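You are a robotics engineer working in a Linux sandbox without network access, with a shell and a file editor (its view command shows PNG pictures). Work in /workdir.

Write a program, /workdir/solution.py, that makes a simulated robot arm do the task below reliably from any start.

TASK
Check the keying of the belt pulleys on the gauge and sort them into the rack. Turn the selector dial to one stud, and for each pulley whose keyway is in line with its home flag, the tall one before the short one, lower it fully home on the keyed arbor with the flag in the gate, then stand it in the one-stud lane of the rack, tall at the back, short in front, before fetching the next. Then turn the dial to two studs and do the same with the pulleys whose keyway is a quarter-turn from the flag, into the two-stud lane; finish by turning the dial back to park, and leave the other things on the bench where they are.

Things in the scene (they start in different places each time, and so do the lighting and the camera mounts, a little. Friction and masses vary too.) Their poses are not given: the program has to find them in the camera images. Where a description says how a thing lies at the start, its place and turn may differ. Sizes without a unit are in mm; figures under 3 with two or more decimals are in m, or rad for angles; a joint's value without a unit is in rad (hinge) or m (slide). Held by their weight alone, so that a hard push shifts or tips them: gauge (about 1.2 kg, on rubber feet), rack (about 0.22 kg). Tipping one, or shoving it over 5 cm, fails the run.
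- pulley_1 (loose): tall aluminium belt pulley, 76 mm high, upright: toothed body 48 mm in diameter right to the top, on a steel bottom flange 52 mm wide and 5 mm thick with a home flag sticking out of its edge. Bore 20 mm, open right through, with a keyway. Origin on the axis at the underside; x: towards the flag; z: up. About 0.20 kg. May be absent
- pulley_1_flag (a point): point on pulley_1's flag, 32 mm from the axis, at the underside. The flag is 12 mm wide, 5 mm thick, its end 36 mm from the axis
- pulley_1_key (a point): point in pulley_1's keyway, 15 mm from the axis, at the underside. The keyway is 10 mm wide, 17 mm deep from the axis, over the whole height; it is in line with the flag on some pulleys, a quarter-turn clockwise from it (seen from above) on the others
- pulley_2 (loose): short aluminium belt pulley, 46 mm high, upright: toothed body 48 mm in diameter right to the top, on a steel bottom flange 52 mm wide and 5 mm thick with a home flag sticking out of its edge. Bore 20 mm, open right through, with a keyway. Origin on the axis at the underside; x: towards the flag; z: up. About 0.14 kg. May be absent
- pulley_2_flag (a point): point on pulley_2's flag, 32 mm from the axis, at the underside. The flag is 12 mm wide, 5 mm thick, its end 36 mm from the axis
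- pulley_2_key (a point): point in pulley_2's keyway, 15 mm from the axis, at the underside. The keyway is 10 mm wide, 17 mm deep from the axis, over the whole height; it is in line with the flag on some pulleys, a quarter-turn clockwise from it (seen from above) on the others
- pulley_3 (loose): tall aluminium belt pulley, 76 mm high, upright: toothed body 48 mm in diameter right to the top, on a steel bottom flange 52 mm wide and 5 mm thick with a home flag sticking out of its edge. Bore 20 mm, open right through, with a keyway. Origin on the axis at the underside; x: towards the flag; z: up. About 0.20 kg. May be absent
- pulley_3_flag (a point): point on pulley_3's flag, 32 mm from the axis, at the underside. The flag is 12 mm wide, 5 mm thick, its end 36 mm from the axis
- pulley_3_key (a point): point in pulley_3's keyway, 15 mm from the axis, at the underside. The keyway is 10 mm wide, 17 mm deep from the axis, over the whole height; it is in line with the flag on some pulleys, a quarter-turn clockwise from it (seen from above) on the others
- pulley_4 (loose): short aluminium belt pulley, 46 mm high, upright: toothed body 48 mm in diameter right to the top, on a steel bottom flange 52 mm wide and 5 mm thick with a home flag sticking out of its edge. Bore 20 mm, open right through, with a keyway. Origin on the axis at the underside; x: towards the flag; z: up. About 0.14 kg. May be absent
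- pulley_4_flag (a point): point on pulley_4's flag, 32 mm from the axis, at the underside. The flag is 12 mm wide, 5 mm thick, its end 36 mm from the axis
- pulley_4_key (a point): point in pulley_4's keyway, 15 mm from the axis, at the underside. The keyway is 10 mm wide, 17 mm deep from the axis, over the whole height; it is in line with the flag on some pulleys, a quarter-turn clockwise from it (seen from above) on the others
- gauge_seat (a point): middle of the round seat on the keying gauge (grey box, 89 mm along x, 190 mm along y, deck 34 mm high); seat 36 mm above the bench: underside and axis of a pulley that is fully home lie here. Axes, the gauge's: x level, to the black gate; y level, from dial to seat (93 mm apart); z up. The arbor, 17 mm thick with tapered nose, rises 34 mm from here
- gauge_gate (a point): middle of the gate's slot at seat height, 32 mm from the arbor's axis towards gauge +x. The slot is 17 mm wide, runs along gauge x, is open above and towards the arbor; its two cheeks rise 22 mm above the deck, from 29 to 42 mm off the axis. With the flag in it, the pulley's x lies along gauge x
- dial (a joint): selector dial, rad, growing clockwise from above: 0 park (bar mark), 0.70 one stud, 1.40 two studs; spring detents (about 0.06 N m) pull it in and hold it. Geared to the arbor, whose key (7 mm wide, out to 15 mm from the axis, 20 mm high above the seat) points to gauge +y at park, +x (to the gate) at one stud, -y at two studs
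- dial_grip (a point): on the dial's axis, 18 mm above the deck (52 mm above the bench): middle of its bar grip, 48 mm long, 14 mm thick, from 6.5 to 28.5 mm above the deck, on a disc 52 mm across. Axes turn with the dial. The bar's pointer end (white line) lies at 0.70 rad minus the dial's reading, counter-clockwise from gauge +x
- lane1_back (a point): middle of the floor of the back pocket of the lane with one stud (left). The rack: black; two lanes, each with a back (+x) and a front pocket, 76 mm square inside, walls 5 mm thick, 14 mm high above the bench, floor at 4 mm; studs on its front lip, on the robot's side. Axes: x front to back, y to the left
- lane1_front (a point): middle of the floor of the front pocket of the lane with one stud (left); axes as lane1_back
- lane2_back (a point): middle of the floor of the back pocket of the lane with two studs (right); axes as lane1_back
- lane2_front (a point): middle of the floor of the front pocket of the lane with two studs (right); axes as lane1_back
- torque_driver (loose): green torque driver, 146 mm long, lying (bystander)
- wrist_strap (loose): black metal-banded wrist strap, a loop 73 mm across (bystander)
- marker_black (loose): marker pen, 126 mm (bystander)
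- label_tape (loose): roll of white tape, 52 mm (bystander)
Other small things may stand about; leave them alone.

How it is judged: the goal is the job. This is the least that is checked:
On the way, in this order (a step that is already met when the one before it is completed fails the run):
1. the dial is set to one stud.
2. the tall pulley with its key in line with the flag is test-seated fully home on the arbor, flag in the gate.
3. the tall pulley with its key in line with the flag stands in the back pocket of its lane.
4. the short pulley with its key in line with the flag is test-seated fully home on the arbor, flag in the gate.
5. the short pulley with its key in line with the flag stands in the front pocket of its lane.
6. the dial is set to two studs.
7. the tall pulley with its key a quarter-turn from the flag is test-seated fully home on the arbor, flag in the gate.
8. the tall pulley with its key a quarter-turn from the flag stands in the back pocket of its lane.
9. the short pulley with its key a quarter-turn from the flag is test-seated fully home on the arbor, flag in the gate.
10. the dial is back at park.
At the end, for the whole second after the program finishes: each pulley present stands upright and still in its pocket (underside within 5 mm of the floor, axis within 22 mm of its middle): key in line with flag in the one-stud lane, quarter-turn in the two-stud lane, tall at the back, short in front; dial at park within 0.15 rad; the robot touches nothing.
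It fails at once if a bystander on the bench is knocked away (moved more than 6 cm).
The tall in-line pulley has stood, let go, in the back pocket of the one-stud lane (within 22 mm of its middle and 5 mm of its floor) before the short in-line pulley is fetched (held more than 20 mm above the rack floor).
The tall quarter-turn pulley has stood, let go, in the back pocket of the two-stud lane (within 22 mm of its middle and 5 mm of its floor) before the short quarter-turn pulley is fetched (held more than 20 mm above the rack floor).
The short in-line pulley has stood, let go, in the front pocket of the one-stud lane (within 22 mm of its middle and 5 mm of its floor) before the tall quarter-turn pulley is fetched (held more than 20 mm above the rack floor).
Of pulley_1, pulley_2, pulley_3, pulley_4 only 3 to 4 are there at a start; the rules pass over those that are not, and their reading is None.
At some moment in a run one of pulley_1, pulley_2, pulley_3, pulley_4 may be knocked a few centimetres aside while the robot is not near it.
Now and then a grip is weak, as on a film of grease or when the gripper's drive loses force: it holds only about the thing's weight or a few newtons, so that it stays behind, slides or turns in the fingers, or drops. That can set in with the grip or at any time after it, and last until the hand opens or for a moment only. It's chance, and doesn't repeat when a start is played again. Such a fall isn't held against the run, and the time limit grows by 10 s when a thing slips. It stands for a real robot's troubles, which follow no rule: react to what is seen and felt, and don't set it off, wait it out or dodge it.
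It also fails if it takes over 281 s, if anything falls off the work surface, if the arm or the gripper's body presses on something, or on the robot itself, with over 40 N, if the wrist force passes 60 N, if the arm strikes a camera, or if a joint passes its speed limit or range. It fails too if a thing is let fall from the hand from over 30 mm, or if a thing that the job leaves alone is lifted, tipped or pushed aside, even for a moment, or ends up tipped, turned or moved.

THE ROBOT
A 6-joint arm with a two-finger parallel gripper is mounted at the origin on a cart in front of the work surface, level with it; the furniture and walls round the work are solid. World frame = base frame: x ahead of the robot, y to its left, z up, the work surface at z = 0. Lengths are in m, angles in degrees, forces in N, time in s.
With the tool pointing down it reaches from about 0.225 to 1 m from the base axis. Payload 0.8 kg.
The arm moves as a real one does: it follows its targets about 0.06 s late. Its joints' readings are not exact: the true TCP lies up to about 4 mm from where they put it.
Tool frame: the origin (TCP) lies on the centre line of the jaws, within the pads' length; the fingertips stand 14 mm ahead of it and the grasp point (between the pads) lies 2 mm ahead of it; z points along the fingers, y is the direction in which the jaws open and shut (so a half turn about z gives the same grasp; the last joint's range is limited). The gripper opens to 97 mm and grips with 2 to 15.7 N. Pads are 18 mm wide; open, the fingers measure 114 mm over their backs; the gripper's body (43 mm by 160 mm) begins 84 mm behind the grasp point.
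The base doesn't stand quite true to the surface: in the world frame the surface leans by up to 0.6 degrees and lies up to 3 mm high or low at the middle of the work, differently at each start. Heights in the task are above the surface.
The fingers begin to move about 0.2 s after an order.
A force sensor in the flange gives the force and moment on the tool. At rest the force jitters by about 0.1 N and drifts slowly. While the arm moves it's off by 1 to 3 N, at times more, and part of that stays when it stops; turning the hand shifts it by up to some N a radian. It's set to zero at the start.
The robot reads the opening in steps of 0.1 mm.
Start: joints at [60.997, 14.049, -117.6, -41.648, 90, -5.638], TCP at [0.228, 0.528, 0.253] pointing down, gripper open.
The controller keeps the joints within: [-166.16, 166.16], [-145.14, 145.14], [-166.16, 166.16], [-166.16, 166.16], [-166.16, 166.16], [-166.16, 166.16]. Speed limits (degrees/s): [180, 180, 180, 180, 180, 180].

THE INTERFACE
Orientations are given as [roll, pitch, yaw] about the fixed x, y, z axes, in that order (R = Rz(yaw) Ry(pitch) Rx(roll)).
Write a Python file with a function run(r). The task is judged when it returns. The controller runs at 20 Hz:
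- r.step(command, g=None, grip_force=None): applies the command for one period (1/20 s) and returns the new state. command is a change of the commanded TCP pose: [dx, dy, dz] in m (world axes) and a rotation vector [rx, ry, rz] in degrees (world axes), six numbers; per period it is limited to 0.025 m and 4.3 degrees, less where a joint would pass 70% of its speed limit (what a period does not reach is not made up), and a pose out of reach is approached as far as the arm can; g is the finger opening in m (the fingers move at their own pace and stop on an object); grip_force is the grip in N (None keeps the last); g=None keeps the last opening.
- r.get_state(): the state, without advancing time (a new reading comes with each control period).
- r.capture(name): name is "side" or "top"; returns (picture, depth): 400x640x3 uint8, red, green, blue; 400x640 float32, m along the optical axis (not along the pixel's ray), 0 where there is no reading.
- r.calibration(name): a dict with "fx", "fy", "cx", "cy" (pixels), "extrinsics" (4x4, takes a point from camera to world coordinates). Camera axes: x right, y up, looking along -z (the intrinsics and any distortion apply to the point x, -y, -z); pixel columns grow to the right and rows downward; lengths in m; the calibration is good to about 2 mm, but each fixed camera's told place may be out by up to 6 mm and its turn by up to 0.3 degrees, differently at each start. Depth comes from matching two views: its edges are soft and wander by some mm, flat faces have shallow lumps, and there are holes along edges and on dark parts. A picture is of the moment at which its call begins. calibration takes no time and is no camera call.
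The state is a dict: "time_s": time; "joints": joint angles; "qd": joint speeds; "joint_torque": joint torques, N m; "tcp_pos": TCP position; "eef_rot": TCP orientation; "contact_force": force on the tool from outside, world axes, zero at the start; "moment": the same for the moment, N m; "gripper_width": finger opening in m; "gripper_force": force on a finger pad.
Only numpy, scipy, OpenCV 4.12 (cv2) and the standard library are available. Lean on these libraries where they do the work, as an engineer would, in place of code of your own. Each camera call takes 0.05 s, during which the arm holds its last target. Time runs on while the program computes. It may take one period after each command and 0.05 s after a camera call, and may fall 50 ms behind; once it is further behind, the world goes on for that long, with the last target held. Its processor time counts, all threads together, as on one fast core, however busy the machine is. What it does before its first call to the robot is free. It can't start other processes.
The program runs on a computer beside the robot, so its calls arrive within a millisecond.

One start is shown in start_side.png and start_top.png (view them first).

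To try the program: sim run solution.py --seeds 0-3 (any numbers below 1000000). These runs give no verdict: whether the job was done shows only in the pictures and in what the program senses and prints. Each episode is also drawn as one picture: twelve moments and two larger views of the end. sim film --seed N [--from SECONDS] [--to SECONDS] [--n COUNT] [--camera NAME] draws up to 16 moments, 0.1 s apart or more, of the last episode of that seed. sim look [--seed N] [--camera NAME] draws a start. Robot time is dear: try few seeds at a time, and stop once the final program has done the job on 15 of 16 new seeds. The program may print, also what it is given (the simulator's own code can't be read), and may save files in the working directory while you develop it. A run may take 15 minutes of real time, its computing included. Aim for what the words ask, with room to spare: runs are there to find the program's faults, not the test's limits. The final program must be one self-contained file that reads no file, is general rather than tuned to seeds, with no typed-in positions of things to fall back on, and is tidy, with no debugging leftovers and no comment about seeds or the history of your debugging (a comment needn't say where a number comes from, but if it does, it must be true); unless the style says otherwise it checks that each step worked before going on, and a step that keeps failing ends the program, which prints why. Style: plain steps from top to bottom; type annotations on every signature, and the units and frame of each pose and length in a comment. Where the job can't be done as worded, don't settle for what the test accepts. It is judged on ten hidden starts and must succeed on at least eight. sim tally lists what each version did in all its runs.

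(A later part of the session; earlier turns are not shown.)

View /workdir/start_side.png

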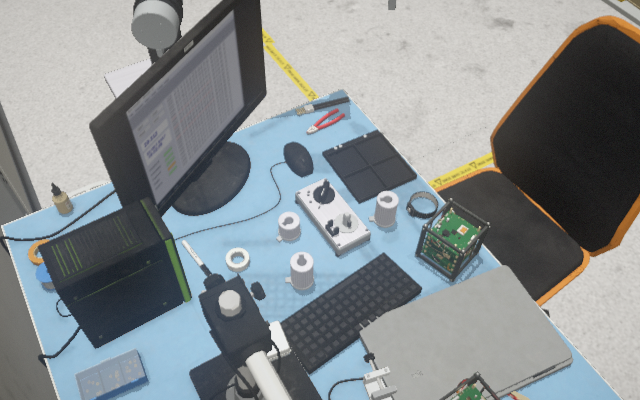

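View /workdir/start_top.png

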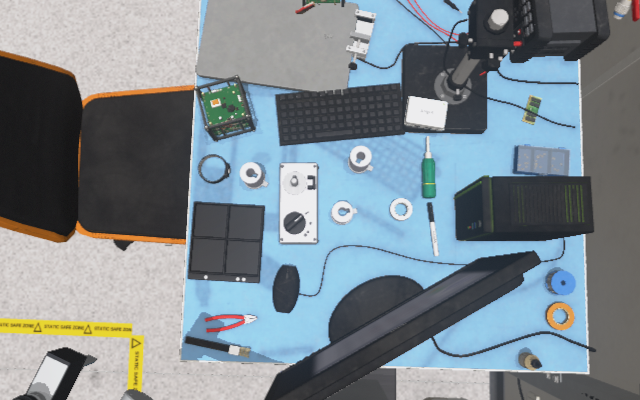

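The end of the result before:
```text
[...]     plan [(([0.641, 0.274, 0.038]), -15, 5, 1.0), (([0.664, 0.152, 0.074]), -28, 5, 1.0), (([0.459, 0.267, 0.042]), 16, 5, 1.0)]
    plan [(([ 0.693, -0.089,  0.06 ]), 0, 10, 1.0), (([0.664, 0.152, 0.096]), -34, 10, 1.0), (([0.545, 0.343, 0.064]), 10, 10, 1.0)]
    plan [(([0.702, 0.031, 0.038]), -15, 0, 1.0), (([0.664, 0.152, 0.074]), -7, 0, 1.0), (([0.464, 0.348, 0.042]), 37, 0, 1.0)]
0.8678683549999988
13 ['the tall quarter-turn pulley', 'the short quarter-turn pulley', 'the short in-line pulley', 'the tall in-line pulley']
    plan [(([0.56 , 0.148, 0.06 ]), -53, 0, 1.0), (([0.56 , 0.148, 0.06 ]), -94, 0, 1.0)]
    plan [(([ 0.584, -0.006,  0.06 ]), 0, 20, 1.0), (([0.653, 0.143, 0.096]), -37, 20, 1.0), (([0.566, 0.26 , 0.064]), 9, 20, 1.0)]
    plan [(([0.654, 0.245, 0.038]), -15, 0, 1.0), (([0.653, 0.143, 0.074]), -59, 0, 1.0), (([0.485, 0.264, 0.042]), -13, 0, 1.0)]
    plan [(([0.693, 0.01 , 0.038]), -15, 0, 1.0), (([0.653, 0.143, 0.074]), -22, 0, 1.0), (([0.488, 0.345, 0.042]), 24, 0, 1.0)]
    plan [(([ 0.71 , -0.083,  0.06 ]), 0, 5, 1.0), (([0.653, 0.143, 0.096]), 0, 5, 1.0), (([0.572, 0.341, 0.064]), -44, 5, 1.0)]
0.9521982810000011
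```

```bash
cd /workdir; rm -rf logs/r_*/c0[1-9]*.pk; time sim run devsol.py --seeds 1,2,11,13; for d in $(ls -d logs/r_* | tail -4); do echo $d; grep -v plan $d/msg.txt | sed 's/array//g; s/[][(),]//g' | cut -c1-210; done
```

```text
seed 1: ran (102.32 s, 3.77 s of it while the program computed)
  peaks (forces smoothed over 0.04 s; joint_speed as a share of its limit): {'wrist_N': 16.5, 'joint_speed': 0.59}
  printed:
    /workdir/logs/r_1799231551844
    The tall in-line pulley is tested and racked.
    The short in-line pulley is tested and racked.
    The tall quarter-turn pulley is tested and racked.
    The short quarter-turn pulley is tested and racked.
    Done: every pulley is tested and racked, and the dial is at park.
    wall 415
seed 2: ran (51.98 s, 2.58 s of it while the program computed)
  peaks (forces smoothed over 0.04 s; joint_speed as a share of its limit): {'wrist_N': 14.68, 'joint_speed': 0.52}
  printed:
    /workdir/logs/r_1799231550514
    The tall in-line pulley is tested and racked.
    The short in-line pulley is not racked yet.
    Stopped: the short in-line pulley is not standing upright anywhere in sight.
    wall 186
seed 11: ran (114.5 s, 3.9 s of it while the program computed)
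  peaks (forces smoothed over 0.04 s; joint_speed as a share of its limit): {'wrist_N': 18.98, 'joint_speed': 0.57}
  printed:
    /workdir/logs/r_1799231550094
    The tall in-line pulley is tested and racked.
    The tall quarter-turn pulley is tested and racked.
    The short quarter-turn pulley is tested and racked.
    The dial did not turn to 0.00 rad.
    The dial did not turn to 0.00 rad.
    The dial did not turn to 0.00 rad.
    The dial did not turn to 0.00 rad.
    The dial did not turn to 0.00 rad.
    The dial did not turn to 0.00 rad.
    Stopped: the dial keeps failing to turn.
    wall 462
seed 13: ran (97.3 s, 4.45 s of it while the program computed)
  peaks (forces smoothed over 0.04 s; joint_speed as a share of its limit): {'wrist_N': 14.42, 'joint_speed': 0.59}
  printed:
    /workdir/logs/r_1799231550349
    The tall in-line pulley is tested and racked.
    The short in-line pulley is tested and racked.
    The tall quarter-turn pulley is tested and racked.
    The short quarter-turn pulley is tested and racked.
    Done: every pulley is tested and racked, and the dial is at park.
    wall 375
seed 1 drawn, picture: /workdir/pics/film_23_1.png
seed 2 drawn, picture: /workdir/pics/film_23_2.png
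seed 11 drawn, picture: /workdir/pics/film_23_11.png
seed 13 drawn, picture: /workdir/pics/film_23_13.png
4 run
logs/r_1799231550094
   5.2   30 probe -0.02 -1.19
   9.5   41 probe 0.04 0.56
  12.7   49 calibrated  0.1 -0.5 -7.3
  16.1   56 twist 0.013938  4.6 -0.8 10.2
  18.6   67 look dial 0.7 gauge 622.4 139.  -93.5 'short qu' 575.  30. 0.0 -48 1 'tall qua' 654. 238. 0.0 -51 1 'tall in-' 679. -20. 0.0 30 1
  22.6   77 grip 0.04747 15.7 -0.  -0.3 -0.2
  27.1   93 press  0.3  3.7 -0.2 4.3 -2.1 -0.4  8.  0.04747
  27.9   95 grip 0.04747 15.7 0.2 0.4 2.5
  32.0  109 set down  0.4  0.2 -2.1 -0.5 -0.5  5.8 0.04747
  34.0  121 look dial 0.7 gauge 621.7 138.6 -93.5 'short qu' 626.  43. 0.0 -47 1 'tall qua' 654. 238. 0.0 -51 1 'tall in-' 557. 339. 0.004 46 1
  38.7  134 twist 0.013938 -4.1  1.4 18.6
  41.3  149 look dial 1.4 gauge 616.3 139.1 -93.2 'short qu' 626.  43. 0.0 -47 1 'tall qua' 654. 238. 0.0 -52 1 'tall in-' 557. 339. 0.004 46 1
  44.5  158 grip 0.048783 15.7 -0.3 -0.3  0.3
  48.9  176 press -0.4 -1.1 -0.1 0.0 -0.6 -0.4  4.1 0.048783
  49.5  178 grip 0.048783 15.7 -0.4 -0.3  2.7
  53.4  196 set down  0.4  0.2 -1.  -2.4 -0.   7.5 0.048783
  55.5  208 look dial 1.4 gauge 615.6 139.2 -93.2 'short qu' 626.  43. 0.0 -48 1 'tall qua' 558. 256. 0.004 -42 1 'tall in-' 557. 339. 0.004 46 1
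  59.4  221 grip 0.048581 15.7 -0.1 -0.3  0.7
  63.8  244 press  4.7  2.9 -0.3 0.0 -8.3 -3.2 12.5 0.048581
  64.5  248 grip 0.048783 15.7 -3.6 -5.   4.2
  68.6  269 set down  0.4  0.3 -1.5 -3.3 -1.8 13.5 0.048783
  70.8  281 look dial 1.4 gauge 615.6 139.2 -93.2 'short qu' 469. 260. 0.004 47 1 'tall qua' 558. 256. 0.004 -42 1 'tall in-' 557. 339. 0.004 46 1
  76.2  299 twist 0.013938 -1.8  0.2 -7.5
  79.1  316 look dial -0.5 gauge 616.5 141.6 -93.3 'short qu' 469. 260. 0.004 47 1 'tall qua' 558. 256. 0.004 -42 1 'tall in-' 557. 339. 0.004 46 1
  83.4  333 twist 0.013938 -1. -1. -5.
  85.9  345 look dial -0.5 gauge 616.8 142.5 -93.7 'short qu' 469. 260. 0.004 47 1 'tall qua' 558. 256. 0.004 -42 1 'tall in-' 557. 339. 0.004 46 1
  90.3  361 twist 0.013938 -0.6 -0.  -7.9
  92.8  374 look dial -0.5 gauge 616.6 143.2 -93.7 'short qu' 469. 260. 0.004 47 1 'tall qua' 558. 256. 0.004 -42 1 'tall in-' 557. 339. 0.004 46 1
  97.2  391 twist 0.013938  0.2 -0.  -8.4
  99.7  405 look dial -0.5 gauge 616.7 144.  -93.8 'short qu' 469. 260. 0.004 47 1 'tall qua' 558. 256. 0.004 -42 1 'tall in-' 557. 339. 0.004 46 1
 104.0  421 twist 0.013938 -2.2 -1.5 -2.8
 106.4  437 look dial -0.5 gauge 616.8 145.  -94.2 'short qu' 469. 260. 0.004 48 1 'tall qua' 558. 256. 0.004 -41 1 'tall in-' 557. 339. 0.004 47 1
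 110.8  451 twist 0.013938 -1.9 -1.4 -2.8
 113.2  462 look dial -0.5 gauge 617.6 145.8 -94.4 'short qu' 469. 260. 0.004 48 1 'tall qua' 558. 256. 0.004 -41 1 'tall in-' 557. 339. 0.004 47 1
logs/r_1799231550349
   6.3   28 probe -0.13 4.6
  10.5   38 probe 9.33 -4.45
  11.1   40 probe -0.06 -1.72
  14.2   48 calibrated -6.3 -1.9 -8.8
  17.5   54 twist 0.013938 -2.3 -3.6 12. 
  20.0   64 look dial 0.7 gauge 664.3 151.5 -92.6 'tall qua' 600.  41. 0.0 -1 1 'short qu' 641. 274. 0.0 12 1 'tall in-' 693. -89. 0.0 34 1 'short in' 702.  31. 0.0 -9 1
  24.3   75 grip 0.048783 15.7 -1.1 -0.3  0.1
  29.2   91 press -0.6  0.4 -0.3 0.0 -2.4  0.1  6.4 0.048783
  29.9   92 grip 0.048783 15.7 -0.2  0.1  1.8
  34.0  111 set down -0.1  0.3 -1.4 -1.7 -0.3  7.4 0.048783
  36.2  123 look dial 0.7 gauge 664.3 151.5 -92.6 'tall qua' 600.  41. 0.0 -1 1 'short qu' 641. 274. 0.0 12 1 'tall in-' 546. 344. 0.004 46 1 'short in' 702.  31. 0.0 -9 1
  40.0  139 grip 0.048278 15.7 -0.6  0.   0.2
  44.1  157 press -0.4 -0.1 -0.3 0.0 -0.9  0.1  5.5 0.048278
  44.8  159 grip 0.048278 15.7 -0.7  0.6  1.8
  49.5  178 set down -0.1  0.5 -1.1 -1.3 -1.2  9.1 0.048278
  51.5  190 look dial 0.7 gauge 664.3 151.5 -92.6 'tall qua' 600.  41. 0.0 -1 1 'short qu' 641. 274. 0.0 12 1 'tall in-' 547. 356. 0.004 46 1 'short in' 465. 353. 0.004 46 1
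  56.0  206 twist 0.013938 -0.5  1.5 -0.4
  58.5  216 look dial 1.4 gauge 663.8 151.6 -92.5 'tall qua' 600.  41. 0.0 -2 1 'short qu' 641. 274. 0.0 12 1 'tall in-' 547. 356. 0.004 46 1 'short in' 465. 353. 0.004 46 1
  62.3  230 grip 0.048278 15.7  0.1 -0.3 -0.2
  66.4  249 press -0.   0.1 -0.9 0.0 -1.5  0.3  8.1 0.048278
  67.1  252 grip 0.048278 15.7 -0.6  0.5  2.8
  71.0  269 set down  0.   0.2 -2.3 -2.2 -1.2 10.4 0.048278
  73.2  279 look dial 1.4 gauge 663.8 151.6 -92.5 'tall qua' 547. 268. 0.004 -44 1 'short qu' 641. 274. 0.0 12 1 'tall in-' 547. 356. 0.004 46 1 'short in' 465. 353. 0.004 45 1
  76.4  289 grip 0.048278 15.7 0.1 0.1 0.5
  80.5  309 press -0.5 -0.3 -0.5 0.0 -2.2 -0.4  6.3 0.048278
  81.2  313 grip 0.048278 15.7 -0.6  0.9  2.6
  85.6  335 set down  0.3  0.7 -0.9 -2.  -1.7 12.4 0.048278
  87.8  344 look dial 1.4 gauge 663.3 150.9 -92.6 'tall qua' 547. 268. 0.004 -44 1 'short qu' 464. 272. 0.004 44 1 'tall in-' 547. 356. 0.004 46 1 'short in' 465. 353. 0.004 45 1
  93.1  363 twist 0.013938  6.5 -3.1 -0.2
  96.0  374 look dial 0.0 gauge 662.7 150.9 -92.5 'tall qua' 547. 268. 0.004 -44 1 'short qu' 464. 272. 0.004 44 1 'tall in-' 547. 356. 0.004 46 1 'short in' 465. 353. 0.004 45 1
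logs/r_1799231550514
   5.6   25 probe 2.1 4.72
   6.2   26 probe 0.08 4.38
  10.3   37 probe 12.97 -5.01
  11.0   39 probe 0.24 -4.43
  13.9   45 calibrated -7.5 -1.9 -2.1
  17.2   52 twist 0.013938 -5.  -0.2  7.7
  19.7   65 look dial 0.7 gauge 649.  145.8 -91.9 'tall in-' 591.   5. 0.0 -32 1 'short qu' 676. 244. 0.0 -10 1 'short in' 680.  30. 0.0 32 1 'tall qua' 711. -56. 0.0 16 1
  23.7   75 grip 0.047874 15.7 -0.4  0.1  0. 
  27.9   91 press  0.4  0.1 -0.  0.0 -0.2  0.6  4.8 0.047874
  28.6   93 grip 0.047773 15.7 0.5 0.3 2.4
  32.8  106 set down  1.2  0.4 -1.2 -1.6 -1.1 11.1 0.047773
  34.8  118 look dial 0.7 gauge 649.  145.8 -91.9 'tall in-' 578. 342. 0.004 -48 1 'short qu' 676. 244. 0.0 -10 1 'short in' 680.  30. 0.0 32 1 'tall qua' 711. -56. 0.0 16 1
  38.7  127 grip 0.047571 15.7 -0.1 -0.5 -0.1
  42.7  143 press  0.9 -0.2  0.4 0.0 -1.1  0.1  6.7 0.047571
  43.4  146 grip 0.047571 15.7 0.1 0.1 3. 
  47.8  168 set down  0.8  0.6 -0.5 -1.  -0.9 10.1 0.047571
  50.7  186 look dial 0.7 gauge 649.  145.8 -91.9 'tall in-' 578. 342. 0.004 -48 1 'short qu' 676. 244. 0.0 -10 1 'short in' 680.  30. 0.0 32 0 'tall qua' 711. -56. 0.0 16 1
logs/r_1799231551844
   5.0   23 probe 0.08 0.59
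   9.2   36 probe 6.71 -4.39
   9.8   37 probe 0.24 -2.3
  12.5   43 calibrated -3.7 -2.9 -0.7
  15.8   50 twist 0.013938 2.  3.4 3.1
  18.5   59 look dial 0.7 gauge 654.7 146.2 -86.9 'tall qua' 574.  -8. 0.0 -41 1 'short in' 638. 299. 0.0 -13 1 'short qu' 697.  26. 0.0 39 1 'tall in-' 699. -67. 0.0 8 1
  22.7   70 grip 0.048783 15.7 -0.5  0.1 -0.8
  27.4   88 press -1.5 -1.7 -1.  1.7 -1.2  0.2  4.8 0.048783
  28.1   90 grip 0.048783 15.7 -0.7  0.6  3.3
  32.4  111 set down -0.1  0.2 -2.4  0.2 -0.   1.7 0.048682
  34.7  123 look dial 0.7 gauge 654.6 146.2 -86.9 'tall qua' 574.  -8. 0.0 -41 1 'short in' 638. 299. 0.0 -13 1 'short qu' 697.  26. 0.0 39 1 'tall in-' 525. 355. 0.004 43 1
  38.0  133 grip 0.04747 15.7 -0.4  0.3 -0.4
  42.2  151 press -1.  -0.5  0.2 0.0 -4.5 -1.6 10.1 0.04747
  42.9  153 grip 0.04747 15.7 -0.8 -0.7  1.5
  47.5  177 set down  0.3  0.2 -0.  -1.5 -2.  10.8 0.047369
  49.5  187 look dial 0.7 gauge 654.6 146.3 -86.9 'tall qua' 536.  49. 0.0 -32 1 'short in' 447. 355. 0.004 39 1 'short qu' 697.  26. 0.0 39 1 'tall in-' 525. 355. 0.004 43 1
  54.1  204 twist 0.013938  1.8 -4.2 -1.7
  56.8  215 look dial 1.4 gauge 647.  146.5 -86.7 'tall qua' 536.  49. 0.0 -32 1 'short in' 447. 355. 0.004 39 1 'short qu' 697.  26. 0.0 39 1 'tall in-' 525. 355. 0.004 43 1
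  60.7  227 grip 0.047874 15.7  3.2 -2.   2.5
  63.7  253 blocked  0.6 -0.3 35.2 0.0  1.4 -0.1  7.8 0.047571
  64.6  256 blocked -1.7  1.8 35.4 0.0  1.1 -0.8  4.4 0.047571
  67.8  271 press  2.5 -7.9  1.8 9.3 -0.5  1.7  8.  0.04747
  68.5  273 grip 0.04747 15.7 0.7 0.6 2.9
  72.3  295 set down  0.3  0.4 -0.6 -3.1 -0.6 13.4 0.04747
  74.5  306 look dial 1.4 gauge 643.2 146.6 -86.4 'tall qua' 527. 272. 0.004 -48 1 'short in' 447. 355. 0.004 38 1 'short qu' 697.  26. 0.0 38 1 'tall in-' 525. 355. 0.004 43 1
  78.6  324 grip 0.048682 15.7  0.1  0.1 -0.3
  82.8  342 press  3.7  3.4 -0.9 0.0 -8.8 -3.3 12.8 0.048682
  83.5  344 grip 0.04848 15.7 -2.7 -1.6  2.6
  88.7  367 set down -0.4 -0.8  5.6 -0.9 -3.1  5.4 0.04848
  90.7  376 look dial 1.4 gauge 644.4 146.9 -86.4 'tall qua' 527. 272. 0.004 -48 1 'short in' 447. 355. 0.004 38 1 'short qu' 439. 272. 0.004 130 1 'tall in-' 525. 355. 0.004 42 1
  98.2  403 twist 0.013938 -1.9 -7.8  1.4
 101.0  415 look dial 0.0 gauge 639.1 149.1 -87.  'tall qua' 527. 272. 0.004 -47 1 'short in' 447. 355. 0.004 39 1 'short qu' 439. 272. 0.004 131 1 'tall in-' 525. 355. 0.004 43 1

real	8m9.536s
user	0m0.064s
sys	0m0.017s
```

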